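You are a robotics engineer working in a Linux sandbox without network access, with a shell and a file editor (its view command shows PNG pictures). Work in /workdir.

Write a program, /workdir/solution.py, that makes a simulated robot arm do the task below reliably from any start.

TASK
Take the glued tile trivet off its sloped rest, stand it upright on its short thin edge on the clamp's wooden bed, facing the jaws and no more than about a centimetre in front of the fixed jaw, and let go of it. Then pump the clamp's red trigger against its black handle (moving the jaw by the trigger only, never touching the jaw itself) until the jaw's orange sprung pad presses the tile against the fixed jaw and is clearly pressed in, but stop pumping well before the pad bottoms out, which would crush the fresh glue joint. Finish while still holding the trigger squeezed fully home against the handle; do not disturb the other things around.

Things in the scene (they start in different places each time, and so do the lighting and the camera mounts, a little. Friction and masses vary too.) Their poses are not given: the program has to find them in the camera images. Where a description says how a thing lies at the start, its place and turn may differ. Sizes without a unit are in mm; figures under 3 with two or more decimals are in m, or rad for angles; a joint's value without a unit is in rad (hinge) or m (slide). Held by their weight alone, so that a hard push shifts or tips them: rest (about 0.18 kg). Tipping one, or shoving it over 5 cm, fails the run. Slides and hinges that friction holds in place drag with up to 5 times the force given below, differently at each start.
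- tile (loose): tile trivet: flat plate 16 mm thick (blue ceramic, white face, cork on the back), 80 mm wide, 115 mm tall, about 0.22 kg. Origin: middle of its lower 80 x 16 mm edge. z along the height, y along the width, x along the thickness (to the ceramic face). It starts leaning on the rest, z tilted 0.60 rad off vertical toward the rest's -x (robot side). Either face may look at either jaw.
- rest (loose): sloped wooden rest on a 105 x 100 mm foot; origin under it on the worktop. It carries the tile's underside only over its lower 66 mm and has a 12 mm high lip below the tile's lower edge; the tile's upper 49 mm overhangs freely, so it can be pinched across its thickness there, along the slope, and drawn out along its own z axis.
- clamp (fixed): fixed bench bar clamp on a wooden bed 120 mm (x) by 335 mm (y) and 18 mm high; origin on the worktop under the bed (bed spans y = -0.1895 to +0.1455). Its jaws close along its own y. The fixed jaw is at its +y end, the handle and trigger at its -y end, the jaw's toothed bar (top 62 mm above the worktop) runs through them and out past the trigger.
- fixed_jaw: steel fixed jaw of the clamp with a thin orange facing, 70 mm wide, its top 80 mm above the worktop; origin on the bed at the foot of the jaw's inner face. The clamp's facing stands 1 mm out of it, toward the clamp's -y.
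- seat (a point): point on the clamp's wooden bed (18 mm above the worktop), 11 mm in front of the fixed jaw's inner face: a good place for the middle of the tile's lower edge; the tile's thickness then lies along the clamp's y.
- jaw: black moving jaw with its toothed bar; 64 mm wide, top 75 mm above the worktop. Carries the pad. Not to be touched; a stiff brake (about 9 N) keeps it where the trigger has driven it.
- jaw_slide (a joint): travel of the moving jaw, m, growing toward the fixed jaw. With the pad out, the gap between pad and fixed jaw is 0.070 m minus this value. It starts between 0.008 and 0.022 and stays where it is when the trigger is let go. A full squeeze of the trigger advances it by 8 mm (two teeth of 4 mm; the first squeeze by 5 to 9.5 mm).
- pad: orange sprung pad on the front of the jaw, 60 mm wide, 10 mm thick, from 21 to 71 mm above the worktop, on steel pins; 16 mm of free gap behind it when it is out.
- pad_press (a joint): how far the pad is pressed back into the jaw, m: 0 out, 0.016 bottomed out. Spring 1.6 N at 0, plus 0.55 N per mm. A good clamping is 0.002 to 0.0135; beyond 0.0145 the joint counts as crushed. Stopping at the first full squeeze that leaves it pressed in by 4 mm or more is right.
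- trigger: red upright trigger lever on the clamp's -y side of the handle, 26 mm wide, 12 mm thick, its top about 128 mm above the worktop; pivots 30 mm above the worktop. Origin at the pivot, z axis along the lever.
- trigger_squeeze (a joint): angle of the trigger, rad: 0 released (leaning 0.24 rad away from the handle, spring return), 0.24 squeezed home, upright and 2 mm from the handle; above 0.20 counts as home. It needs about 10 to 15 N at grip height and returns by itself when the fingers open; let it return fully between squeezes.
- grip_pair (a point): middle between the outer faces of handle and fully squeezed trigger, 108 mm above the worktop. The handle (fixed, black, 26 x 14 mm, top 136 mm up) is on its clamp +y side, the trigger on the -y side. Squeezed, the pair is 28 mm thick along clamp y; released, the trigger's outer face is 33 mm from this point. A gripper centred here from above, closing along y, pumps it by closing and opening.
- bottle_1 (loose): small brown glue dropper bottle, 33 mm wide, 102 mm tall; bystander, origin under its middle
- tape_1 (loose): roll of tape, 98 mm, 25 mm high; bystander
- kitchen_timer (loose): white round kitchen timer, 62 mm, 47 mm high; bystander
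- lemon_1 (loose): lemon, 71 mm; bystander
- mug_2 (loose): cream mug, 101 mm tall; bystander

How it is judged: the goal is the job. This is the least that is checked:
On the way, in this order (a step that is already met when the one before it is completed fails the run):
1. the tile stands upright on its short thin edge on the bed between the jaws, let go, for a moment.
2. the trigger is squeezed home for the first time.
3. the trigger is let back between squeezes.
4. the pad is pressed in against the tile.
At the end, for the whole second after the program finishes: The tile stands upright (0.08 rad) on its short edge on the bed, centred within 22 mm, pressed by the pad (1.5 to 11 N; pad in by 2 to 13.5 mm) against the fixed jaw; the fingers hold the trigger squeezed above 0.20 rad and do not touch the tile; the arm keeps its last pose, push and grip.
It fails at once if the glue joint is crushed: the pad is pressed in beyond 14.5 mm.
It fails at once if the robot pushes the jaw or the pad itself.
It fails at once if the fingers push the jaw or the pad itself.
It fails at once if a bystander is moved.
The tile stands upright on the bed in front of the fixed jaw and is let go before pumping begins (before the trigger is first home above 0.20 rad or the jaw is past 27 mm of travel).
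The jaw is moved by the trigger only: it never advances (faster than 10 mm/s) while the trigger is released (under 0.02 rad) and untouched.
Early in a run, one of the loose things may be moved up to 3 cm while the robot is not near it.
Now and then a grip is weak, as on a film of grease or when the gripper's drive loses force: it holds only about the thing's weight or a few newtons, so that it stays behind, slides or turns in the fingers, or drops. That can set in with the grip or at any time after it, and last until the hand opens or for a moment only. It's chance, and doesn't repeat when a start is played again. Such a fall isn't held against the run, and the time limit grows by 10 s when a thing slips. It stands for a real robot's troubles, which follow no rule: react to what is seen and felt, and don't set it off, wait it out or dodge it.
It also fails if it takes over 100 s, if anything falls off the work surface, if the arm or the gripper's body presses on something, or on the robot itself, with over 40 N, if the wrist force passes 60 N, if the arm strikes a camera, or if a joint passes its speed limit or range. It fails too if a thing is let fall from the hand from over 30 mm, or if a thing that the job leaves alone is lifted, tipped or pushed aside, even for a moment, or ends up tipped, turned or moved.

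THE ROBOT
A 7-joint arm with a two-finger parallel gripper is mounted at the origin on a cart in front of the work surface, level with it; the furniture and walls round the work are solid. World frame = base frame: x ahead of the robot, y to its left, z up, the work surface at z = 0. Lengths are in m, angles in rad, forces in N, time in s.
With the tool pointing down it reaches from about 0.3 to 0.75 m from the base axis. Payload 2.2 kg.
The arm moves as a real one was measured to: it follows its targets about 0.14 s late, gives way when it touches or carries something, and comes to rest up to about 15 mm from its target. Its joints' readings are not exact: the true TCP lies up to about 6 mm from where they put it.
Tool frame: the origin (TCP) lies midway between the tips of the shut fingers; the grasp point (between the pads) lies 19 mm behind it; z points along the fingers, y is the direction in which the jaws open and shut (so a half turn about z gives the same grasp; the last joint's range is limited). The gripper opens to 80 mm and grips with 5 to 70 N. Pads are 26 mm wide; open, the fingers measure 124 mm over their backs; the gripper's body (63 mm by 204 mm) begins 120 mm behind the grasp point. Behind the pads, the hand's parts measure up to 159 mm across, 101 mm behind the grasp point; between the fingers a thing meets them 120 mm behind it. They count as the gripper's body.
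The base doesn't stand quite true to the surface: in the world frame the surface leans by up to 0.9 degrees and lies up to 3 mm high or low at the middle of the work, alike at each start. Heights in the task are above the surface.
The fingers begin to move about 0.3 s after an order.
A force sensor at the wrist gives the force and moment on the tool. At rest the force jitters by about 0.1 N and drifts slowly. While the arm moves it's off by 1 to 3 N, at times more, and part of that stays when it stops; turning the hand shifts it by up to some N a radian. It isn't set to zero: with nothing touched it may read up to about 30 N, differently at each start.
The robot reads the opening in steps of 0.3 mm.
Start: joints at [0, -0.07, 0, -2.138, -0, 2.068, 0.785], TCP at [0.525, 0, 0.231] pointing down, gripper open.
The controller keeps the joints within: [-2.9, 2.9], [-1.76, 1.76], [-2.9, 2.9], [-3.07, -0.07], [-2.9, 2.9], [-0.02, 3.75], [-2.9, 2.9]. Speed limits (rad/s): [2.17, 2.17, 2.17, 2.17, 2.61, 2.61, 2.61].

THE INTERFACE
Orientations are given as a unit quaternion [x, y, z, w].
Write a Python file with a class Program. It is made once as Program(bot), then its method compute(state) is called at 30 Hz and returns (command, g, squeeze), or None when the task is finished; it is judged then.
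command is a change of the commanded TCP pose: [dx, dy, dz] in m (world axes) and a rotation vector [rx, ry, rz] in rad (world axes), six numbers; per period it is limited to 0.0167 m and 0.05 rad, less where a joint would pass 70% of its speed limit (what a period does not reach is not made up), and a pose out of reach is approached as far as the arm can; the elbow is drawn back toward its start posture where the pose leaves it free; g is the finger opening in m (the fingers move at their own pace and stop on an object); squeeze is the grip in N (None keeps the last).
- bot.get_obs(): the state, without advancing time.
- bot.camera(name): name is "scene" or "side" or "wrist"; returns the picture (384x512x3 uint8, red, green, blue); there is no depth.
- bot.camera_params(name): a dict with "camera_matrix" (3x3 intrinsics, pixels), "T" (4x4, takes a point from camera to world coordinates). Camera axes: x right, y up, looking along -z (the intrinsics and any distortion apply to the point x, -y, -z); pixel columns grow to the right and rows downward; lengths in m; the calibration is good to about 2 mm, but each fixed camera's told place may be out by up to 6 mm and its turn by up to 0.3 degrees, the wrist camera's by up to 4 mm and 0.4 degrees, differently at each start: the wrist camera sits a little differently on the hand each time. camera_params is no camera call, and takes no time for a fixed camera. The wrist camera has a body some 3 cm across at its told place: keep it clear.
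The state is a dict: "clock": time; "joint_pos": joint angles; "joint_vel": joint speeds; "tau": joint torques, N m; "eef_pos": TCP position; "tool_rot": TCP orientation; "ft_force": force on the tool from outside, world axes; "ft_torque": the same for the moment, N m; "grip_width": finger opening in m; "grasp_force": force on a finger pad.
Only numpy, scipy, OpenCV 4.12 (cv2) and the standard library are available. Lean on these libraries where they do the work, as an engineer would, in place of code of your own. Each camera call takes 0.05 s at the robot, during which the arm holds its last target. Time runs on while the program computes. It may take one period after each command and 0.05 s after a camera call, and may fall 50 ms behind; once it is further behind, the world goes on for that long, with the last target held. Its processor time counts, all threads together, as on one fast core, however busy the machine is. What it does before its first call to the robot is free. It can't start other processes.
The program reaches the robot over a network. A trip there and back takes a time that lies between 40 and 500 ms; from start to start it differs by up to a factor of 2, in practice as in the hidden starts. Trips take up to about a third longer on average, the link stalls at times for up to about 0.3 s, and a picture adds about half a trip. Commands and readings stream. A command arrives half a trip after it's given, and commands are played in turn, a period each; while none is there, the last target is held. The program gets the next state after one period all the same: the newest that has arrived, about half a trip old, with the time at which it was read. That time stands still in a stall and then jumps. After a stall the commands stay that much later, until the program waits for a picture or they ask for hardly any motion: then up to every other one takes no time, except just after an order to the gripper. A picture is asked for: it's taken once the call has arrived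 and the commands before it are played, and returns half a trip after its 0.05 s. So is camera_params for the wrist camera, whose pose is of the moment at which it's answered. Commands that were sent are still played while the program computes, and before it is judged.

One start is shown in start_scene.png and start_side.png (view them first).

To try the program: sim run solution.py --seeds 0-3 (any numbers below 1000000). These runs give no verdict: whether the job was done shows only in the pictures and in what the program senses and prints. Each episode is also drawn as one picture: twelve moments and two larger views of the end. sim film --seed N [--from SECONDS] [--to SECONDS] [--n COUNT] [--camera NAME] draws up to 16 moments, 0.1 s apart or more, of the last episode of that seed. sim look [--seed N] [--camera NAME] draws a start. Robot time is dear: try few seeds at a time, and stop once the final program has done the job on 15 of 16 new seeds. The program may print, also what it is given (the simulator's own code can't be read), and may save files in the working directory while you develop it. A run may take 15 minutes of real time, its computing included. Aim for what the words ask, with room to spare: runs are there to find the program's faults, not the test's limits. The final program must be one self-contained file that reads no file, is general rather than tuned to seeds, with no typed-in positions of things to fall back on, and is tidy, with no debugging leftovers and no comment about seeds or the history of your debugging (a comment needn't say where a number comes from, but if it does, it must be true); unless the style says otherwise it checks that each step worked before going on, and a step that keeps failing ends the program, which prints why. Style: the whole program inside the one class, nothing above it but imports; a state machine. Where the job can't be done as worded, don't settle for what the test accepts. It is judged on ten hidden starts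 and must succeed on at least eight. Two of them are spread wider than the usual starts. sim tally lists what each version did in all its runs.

View /workdir/start_scene.png

View /workdir/start_side.png

```bash
cd /workdir; ls -la; sim --help; sim run --help; sim look --help; sim film --help; nproc; python3 -V
```

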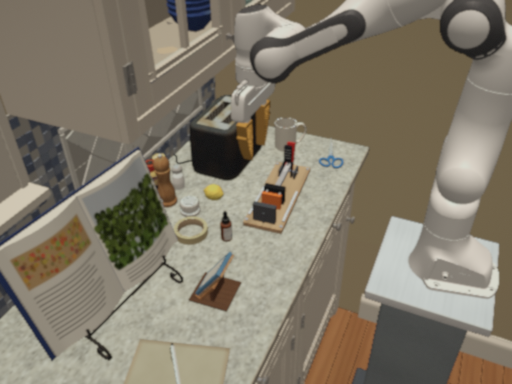

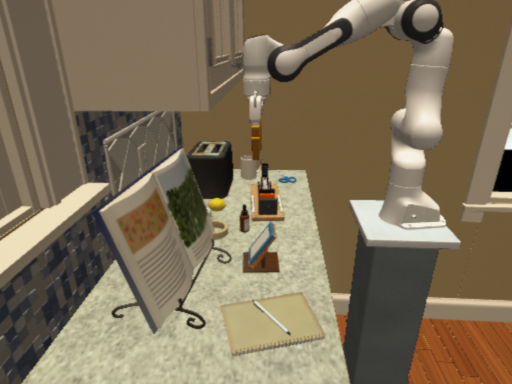

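```text
total 508
drwxr-xr-x  3 agent agent   4096 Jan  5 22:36 .
drwxr-xr-x 23 root  root    4096 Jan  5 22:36 ..
drwxr-xr-x  2 agent agent   4096 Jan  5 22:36 pics
-rw-r--r--  1 agent agent 240380 Jan  1  1970 start_scene.png
-rw-r--r--  1 agent agent 263421 Jan  1  1970 start_side.png
usage: sim [-h] {run,look,film,tally} ...

positional arguments:
  {run,look,film,tally}

options:
  -h, --help            show this help message and exit
usage: sim run [-h] [--seeds SEEDS] [--film] program

positional arguments:
  program

options:
  -h, --help     show this help message and exit
  --seeds SEEDS
  --film
usage: sim look [-h] [--seed SEED] [--camera CAMERA]

options:
  -h, --help       show this help message and exit
  --seed SEED
  --camera CAMERA
usage: sim film [-h] [--seed SEED] [--from START] [--to STOP] [--n N]
                [--camera CAMERA]

options:
  -h, --help       show this help message and exit
  --seed SEED
  --from START
  --to STOP
  --n N
  --camera CAMERA
4
Python 3.13.15
```

```bash
cd /workdir; for s in 0 1 2 3 4 5; do for c in scene side wrist; do sim look --seed $s --camera $c; done; done; ls pics; python3 -c "import matplotlib; print('mpl')"; pip list 2>/dev/null
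```

```text
picture: /workdir/pics/look_1.png
picture: /workdir/pics/look_2.png
picture: /workdir/pics/look_3.png
picture: /workdir/pics/look_4.png
picture: /workdir/pics/look_5.png
picture: /workdir/pics/look_6.png
picture: /workdir/pics/look_7.png
picture: /workdir/pics/look_8.png
picture: /workdir/pics/look_9.png
picture: /workdir/pics/look_10.png
picture: /workdir/pics/look_11.png
picture: /workdir/pics/look_12.png
picture: /workdir/pics/look_13.png
picture: /workdir/pics/look_14.png
picture: /workdir/pics/look_15.png
picture: /workdir/pics/look_16.png
picture: /workdir/pics/look_17.png
picture: /workdir/pics/look_18.png
look_1.png
look_10.png
look_11.png
look_12.png
look_13.png
look_14.png
look_15.png
look_16.png
look_17.png
look_18.png
look_2.png
look_3.png
look_4.png
look_5.png
look_6.png
look_7.png
look_8.png
look_9.png
Traceback (most recent call last):
  File "<string>", line 1, in <module>
    import matplotlib; print('mpl')
    ^^^^^^^^^^^^^^^^^
ModuleNotFoundError: No module named 'matplotlib'
```

```bash
cd /workdir; cat > m.py <<E
import cv2,numpy as np
im=[cv2.imread(f'pics/look_{i}.png') for i in range(1,19)]
print(im[0].shape)
for k in range(2):
  cv2.imwrite(f'm{k}.png',np.vstack([np.hstack(im[9*k+3*j:9*k+3*j+3]) for j in range(3)]))
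E
python3 m.py
```

View /workdir/m0.png

View /workdir/m1.png

```text
(384, 512, 3)
```

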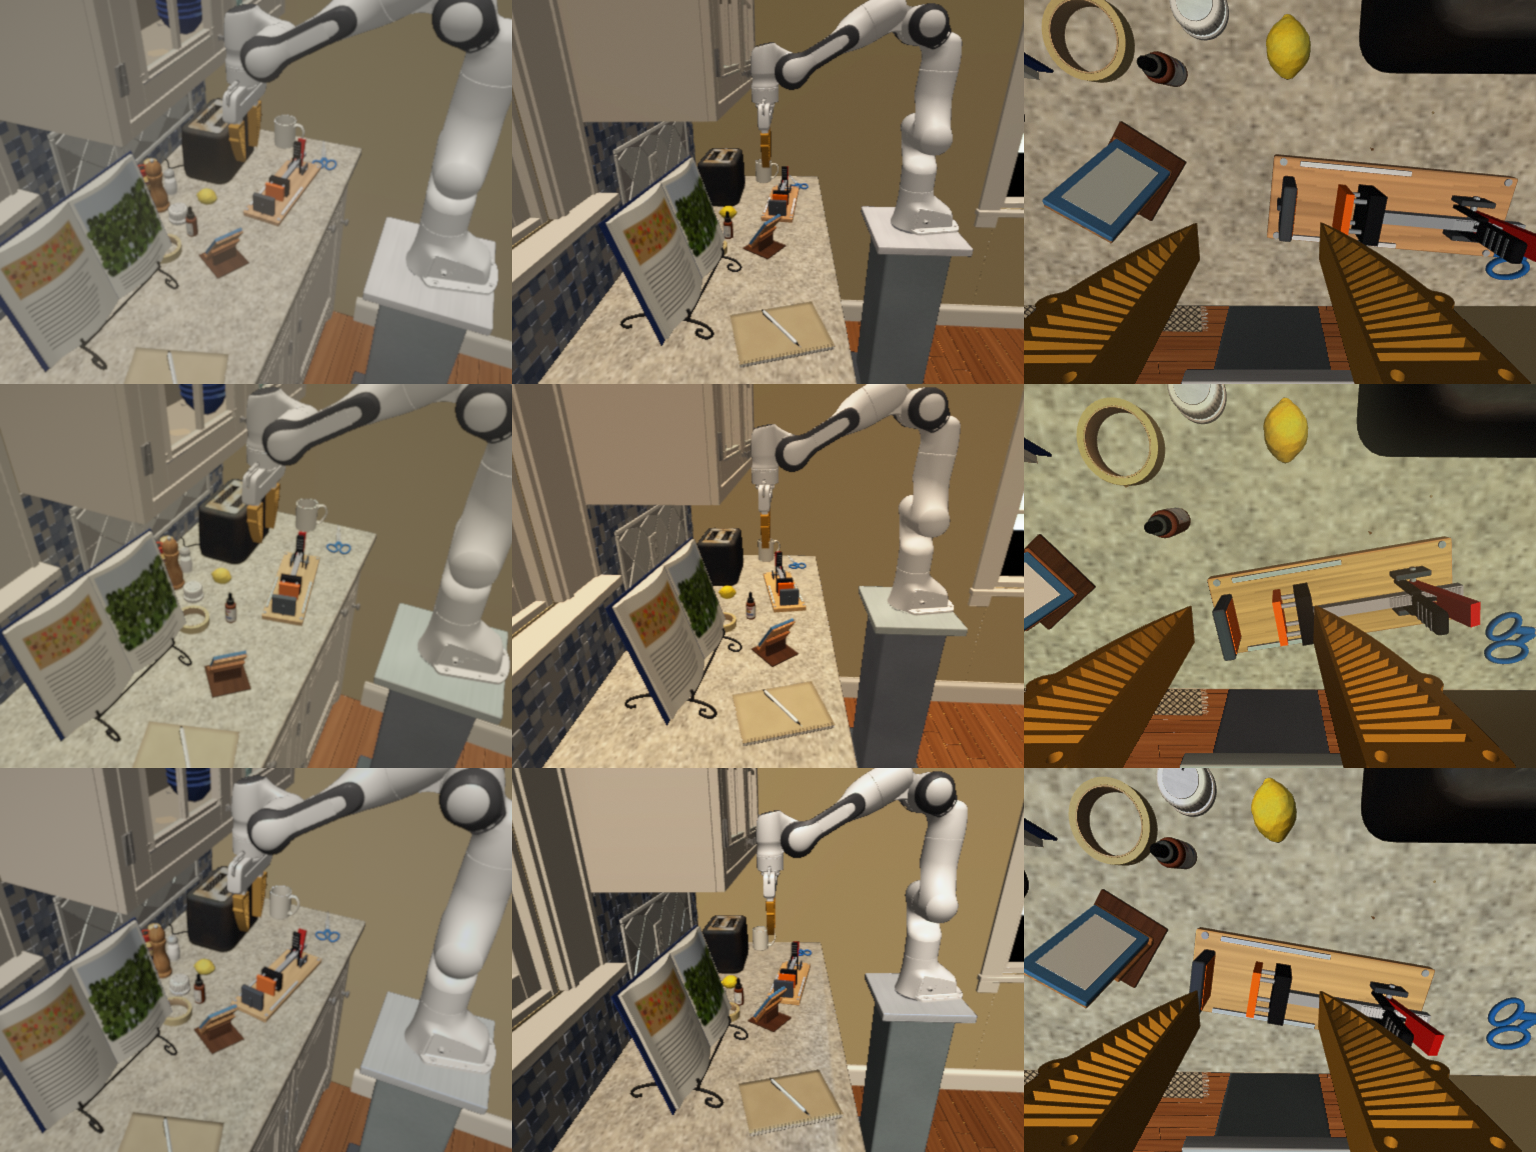

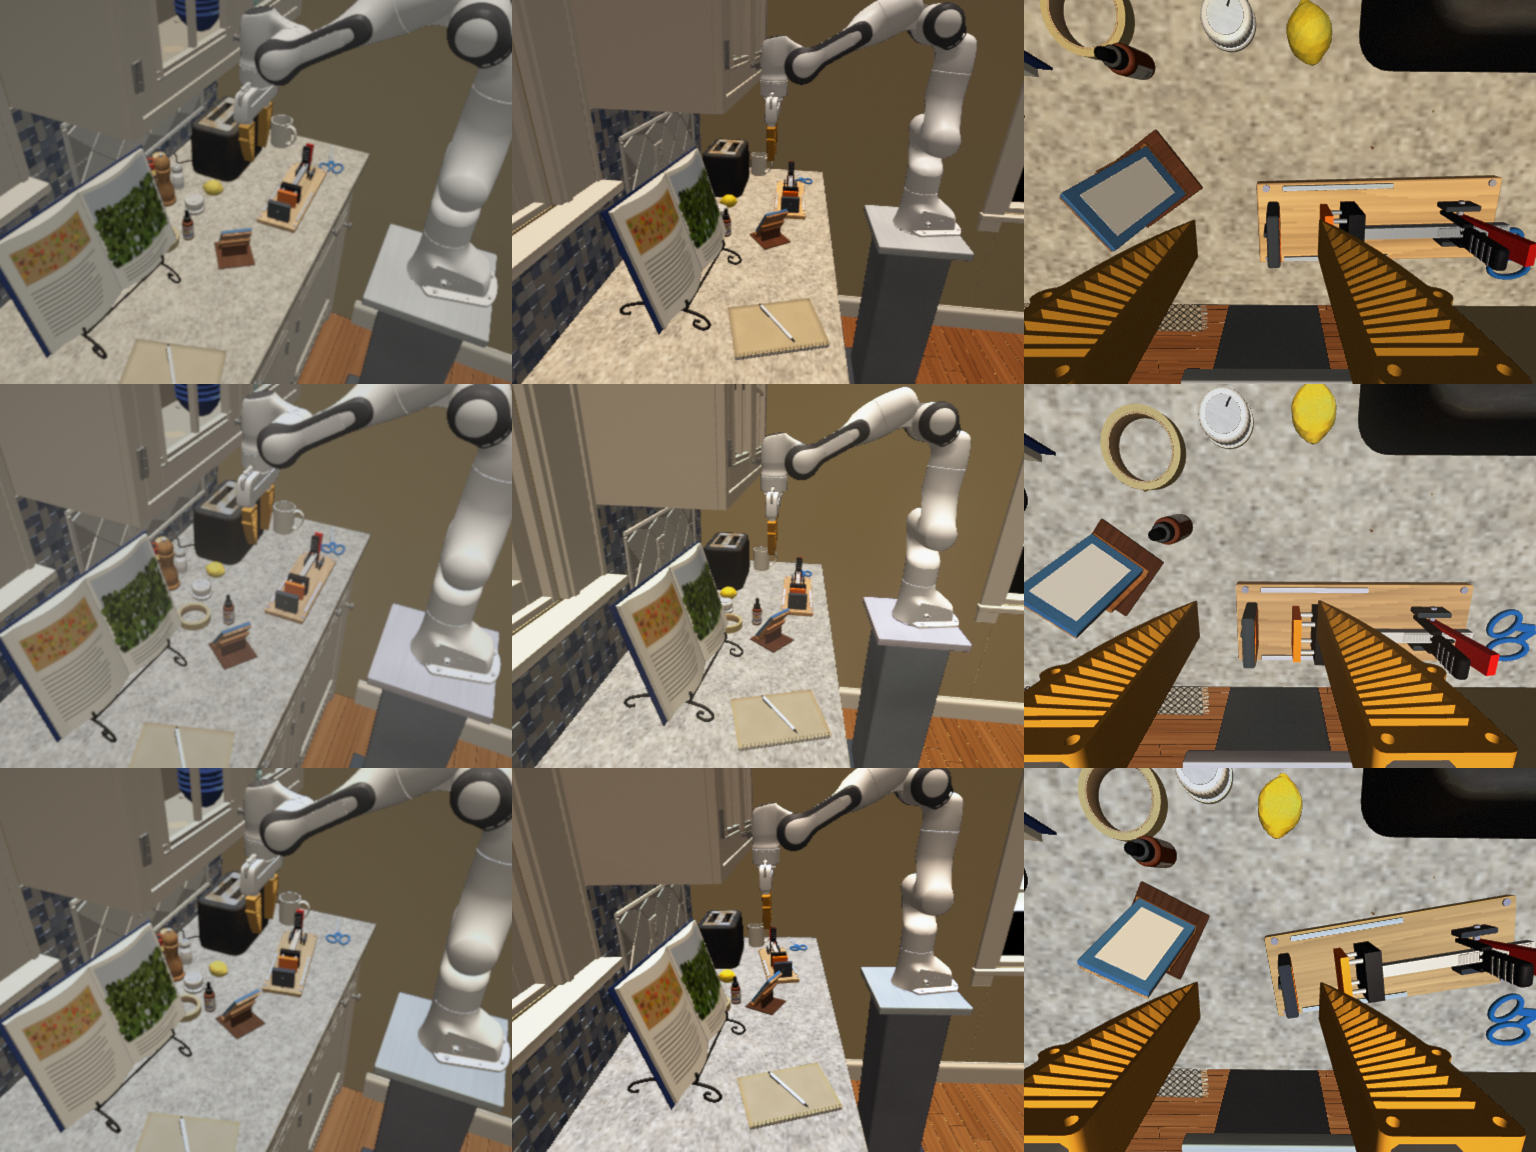

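```bash
cd /workdir; mkdir -p d; cat > ex1.py <<'E'
import numpy as np, cv2, pickle, time
from scipy.spatial.transform import Rotation as R
class Program:
    def __init__(s,bot):
        s.bot=bot; s.st=bot.get_obs(); s.p=np.array(s.st['eef_pos']); s.r=R.from_quat(s.st['tool_rot']); s.g=0.08; s.gen=s.run(); s.shots=[]; s.log=[]
    def compute(s,st):
        s.st=st; s.log.append((dict(st),s.p.copy(),s.r.as_quat()))
        return next(s.gen,None)
    def move(s,p,r,T):
        p0,r0=s.p.copy(),s.r; rv=(r*r0.inv()).as_rotvec(); n=int(T*30)
        for i in range(1,n+1):
            u=i/n; u=u*u*(3-2*u)
            q=p0+u*(np.array(p)-p0); rr=R.from_rotvec(u*rv)*r0
            c=np.r_[q-s.p,(rr*s.r.inv()).as_rotvec()]; s.p,s.r=q,rr
            yield c,s.g,20
        for i in range(25): yield np.zeros(6),s.g,20
    def shot(s,n):
        t=s.st['clock']
        im=s.bot.camera(n); cp=s.bot.camera_params(n); o=s.bot.get_obs()
        s.shots.append((n,im,cp,o)); print(n,t,o['clock'],np.round(o['eef_pos']-s.p,4),np.round((R.from_quat(o['tool_rot'])*s.r.inv()).as_rotvec(),4),np.round(o['ft_force'],1),np.round(o['joint_pos'],2))
    def run(s):
        print(s.st)
        for n in ['scene','side','wrist']:
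            s.shot(n); print(s.shots[-1][2])
        r0=s.r
        for p,yaw in [([.48,.22,.23],0),([.44,-.12,.25],0),([.44,-.03,.16],0),([.44,-.17,.19],0),([.48,-.12,.22],1.57)]:
            yield from s.move(p,R.from_rotvec([0,0,yaw])*r0,2); s.shot('wrist')
        pickle.dump((s.shots,s.log),open(f'd/ex1_{int(time.time()*10)}.pkl','wb'))
E
sim run ex1.py --seeds 0-1; ls d
```

```text
seed 0: ran (22.1 s)
  peaks (forces smoothed over 0.04 s; joint_speed as a share of its limit): {'wrist_N': 0.75, 'joint_speed': 0.41}
  printed:
    {'clock': 0.0, 'joint_pos': array([-1.27225383e-06, -6.90038112e-02,  2.01643515e-06, -2.13742185e+00,
           -9.50029481e-08,  2.06790530e+00,  7.85002031e-01]), 'joint_vel': array([-0.00073085, -0.00030093, -0.00050737, -0.00011993,  0.00030453,
            0.00111996,  0.00012011]), 'tau': array([ 7.46596375e-03, -2.80314528e+01, -5.00994772e-02,  2.26031488e+01,
            5.49957534e-01,  2.39921047e+00, -1.12849934e-02]), 'eef_pos': array([5.25164518e-01, 3.51995366e-07, 2.30788194e-01]), 'tool_rot': array([ 9.99999967e-01, -6.23020172e-07, -2.56369323e-04,  1.11617059e-07]), 'ft_force': array([ 2.34671744,  4.27910002, -7.15273807]), 'ft_torque': array([ 0.07556357, -0.06321052, -0.01600622]), 'grasp_force': 0.0, 'grip_width': 0.080372}
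    scene 0.0 0.3833 [ 0. -0.  0.] [-0. -0.  0.] [ 2.4  4.2 -7.2] [-0.   -0.07 -0.   -2.14 -0.    2.07  0.79]
    {'camera_matrix': array([[488.82666715,   0.        , 251.06028125],
           [  0.        , 488.82666715, 185.26143521],
           [  0.        ,   0.        ,   1.        ]]), 'T': array([[-0.92133111,  0.20351491, -0.3312562 ,  0.04881678],
           [-0.38745611, -0.55087524,  0.73919837,  1.02752459],
           [-0.03204295,  0.8093937 ,  0.58639159,  0.93406015],
           [ 0.        ,  0.        ,  0.        ,  1.        ]])}
    side 0.0 0.925 [ 0.  0. -0.] [ 0. -0.  0.] [ 2.3  4.3 -7.2] [ 0.   -0.07  0.   -2.14  0.    2.07  0.79]
    {'camera_matrix': array([[349.20577272,   0.        , 250.00281217],
           [  0.        , 349.20577272, 192.72185804],
           [  0.        ,   0.        ,   1.        ]]), 'T': array([[-0.99627527,  0.00794103, -0.08586345,  0.43201183],
           [-0.08227057, -0.3858012 ,  0.91890641,  1.18054034],
           [-0.02582916,  0.92254776,  0.3850175 ,  0.60130228],
           [ 0.        ,  0.        ,  0.        ,  1.        ]])}
    wrist 0.0 1.825 [-0. -0. -0.] [-0.  0.  0.] [ 2.4  4.3 -7.1] [-0.   -0.07 -0.   -2.14 -0.    2.07  0.78]
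    {'camera_matrix': array([[300.03835815,   0.        , 254.46212529],
           [  0.        , 300.03835815, 195.55192394],
           [  0.        ,   0.        ,   1.        ]]), 'T': array([[-1.94135206e-03,  9.62582040e-01,  2.70983482e-01,
             6.06296974e-01],
           [-9.99997750e-01, -2.10047790e-03,  2.97193818e-04,
            -1.45713388e-02],
           [ 8.55268246e-04, -2.70982295e-01,  9.62583952e-01,
             4.16590767e-01],
           [ 0.00000000e+00,  0.00000000e+00,  0.00000000e+00,
             1.00000000e+00]])}
    wrist 4.675 5.6 [-0.003  -0.0065 -0.0028] [-0.0107  0.0017  0.0161] [ 1.9  4.  -7.4] [ 0.29 -0.07  0.13 -2.15  0.    2.07  1.19]
    wrist 8.425 9.3667 [ 0.0044  0.0008 -0.0059] [-0.0039  0.0031 -0.01  ] [ 2.3  4.3 -7.3] [-0.07 -0.28 -0.18 -2.32 -0.06  2.04  0.58]
    wrist 12.2 13.1167 [-0.0017 -0.0063  0.0021] [-0.0109  0.0074  0.0174] [ 2.6  4.3 -7.4] [-0.08 -0.23  0.   -2.5  -0.01  2.26  0.7 ]
    wrist 15.975 16.8667 [-0.0014  0.0062 -0.0017] [ 0.0049 -0.0129 -0.0124] [ 2.4  4.8 -7.4] [-0.25 -0.2  -0.11 -2.4  -0.02  2.21  0.45]
    wrist 19.7 20.6333 [-0.0031  0.0019 -0.0024] [-0.0036 -0.0088 -0.0106] [ 1.4  3.8 -7.2] [-0.17 -0.17 -0.07 -2.28 -0.02  2.13 -1.  ]
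seed 1: ran (19.97 s)
  peaks (forces smoothed over 0.04 s; joint_speed as a share of its limit): {'wrist_N': 0.72, 'joint_speed': 0.41}
  printed:
    {'clock': 0.0, 'joint_pos': array([ 9.89359993e-08, -6.90025545e-02,  1.04189102e-07, -2.13742322e+00,
            2.92341327e-07,  2.06790893e+00,  7.84999320e-01]), 'joint_vel': array([-6.21950387e-04, -2.43604032e-05,  9.13470417e-04,  5.24336086e-04,
            3.98016662e-04,  5.54672668e-04,  3.33466256e-04]), 'tau': array([ 9.75237942e-03, -2.80144397e+01, -4.19206579e-02,  2.26234010e+01,
            5.65112591e-01,  2.40574469e+00, -1.15513728e-02]), 'eef_pos': array([5.25164945e-01, 1.73788990e-07, 2.30787219e-01]), 'tool_rot': array([ 9.99999967e-01,  3.71468748e-07, -2.55866637e-04, -1.24929970e-07]), 'ft_force': array([ 0.57332896, -4.24429817, -1.8488796 ]), 'ft_torque': array([-0.00731011,  0.01389629, -0.0615719 ]), 'grasp_force': 0.0, 'grip_width': 0.080372}
    scene 0.0 0.25 [-0. -0.  0.] [-0. -0. -0.] [ 0.5 -4.2 -2.1] [-0.   -0.07  0.   -2.14  0.    2.07  0.79]
    {'camera_matrix': array([[488.82666715,   0.        , 251.06028125],
           [  0.        , 488.82666715, 185.26143521],
           [  0.        ,   0.        ,   1.        ]]), 'T': array([[-0.90517205,  0.23858553, -0.35176769,  0.06495143],
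           [-0.42474657, -0.53875827,  0.7275506 ,  1.04591016],
           [-0.01593471,  0.80797059,  0.58900731,  0.93693676],
           [ 0.        ,  0.        ,  0.        ,  1.        ]])}
    side 0.0 0.6333 [ 0. -0.  0.] [-0.  0.  0.] [ 0.5 -4.1 -1.9] [ 0.   -0.07 -0.   -2.14 -0.    2.07  0.78]
    {'camera_matrix': array([[349.20577272,   0.        , 250.00281217],
           [  0.        , 349.20577272, 192.72185804],
           [  0.        ,   0.        ,   1.        ]]), 'T': array([[-0.99759198,  0.0078712 , -0.06890784,  0.44928767],
           [-0.06621958, -0.40349307,  0.91258332,  1.18553809],
           [-0.02062071,  0.91494885,  0.40304267,  0.62473261],
           [ 0.        ,  0.        ,  0.        ,  1.        ]])}
    wrist 0.0 1.225 [ 0. -0.  0.] [-0. -0.  0.] [ 0.5 -4.3 -1.9] [-0.   -0.07 -0.   -2.14  0.    2.07  0.78]
    {'camera_matrix': array([[300.03835815,   0.        , 254.46212529],
           [  0.        , 300.03835815, 195.55192394],
           [  0.        ,   0.        ,   1.        ]]), 'T': array([[-1.94145481e-03,  9.62582025e-01,  2.70983534e-01,
             6.06296696e-01],
           [-9.99997749e-01, -2.10064125e-03,  2.97394694e-04,
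            -1.45736630e-02],
           [ 8.55505977e-04, -2.70982347e-01,  9.62583937e-01,
             4.16589644e-01],
           [ 0.00000000e+00,  0.00000000e+00,  0.00000000e+00,
             1.00000000e+00]])}
    wrist 4.0917 4.6917 [-0.003  -0.0064 -0.0028] [-0.0107  0.0017  0.0161] [ 0.4 -4.1 -2.2] [ 0.29 -0.07  0.13 -2.15  0.    2.07  1.19]
    wrist 7.5417 8.1667 [ 0.0044  0.0008 -0.0059] [-0.0039  0.0031 -0.01  ] [ 0.9 -4.1 -1.7] [-0.07 -0.28 -0.18 -2.32 -0.06  2.04  0.58]
    wrist 10.9917 11.6167 [-0.0017 -0.0063  0.0021] [-0.0109  0.0074  0.0174] [ 0.8 -4.  -1.8] [-0.08 -0.23  0.   -2.5  -0.01  2.26  0.7 ]
    wrist 14.45 15.0667 [-0.0014  0.0062 -0.0017] [ 0.0049 -0.0129 -0.0124] [ 0.6 -3.7 -1.8] [-0.25 -0.2  -0.11 -2.4  -0.02  2.21  0.45]
    wrist 17.9 18.5583 [-0.0031  0.0019 -0.0024] [-0.0036 -0.0088 -0.0106] [ 0.6 -3.8 -1.8] [-0.17 -0.17 -0.07 -2.28 -0.02  2.13 -1.  ]
seed 0 drawn, picture: /workdir/pics/film_2_0.png
seed 1 drawn, picture: /workdir/pics/film_2_1.png
2 run
ex1_17992147428.pkl
ex1_17992147431.pkl
```

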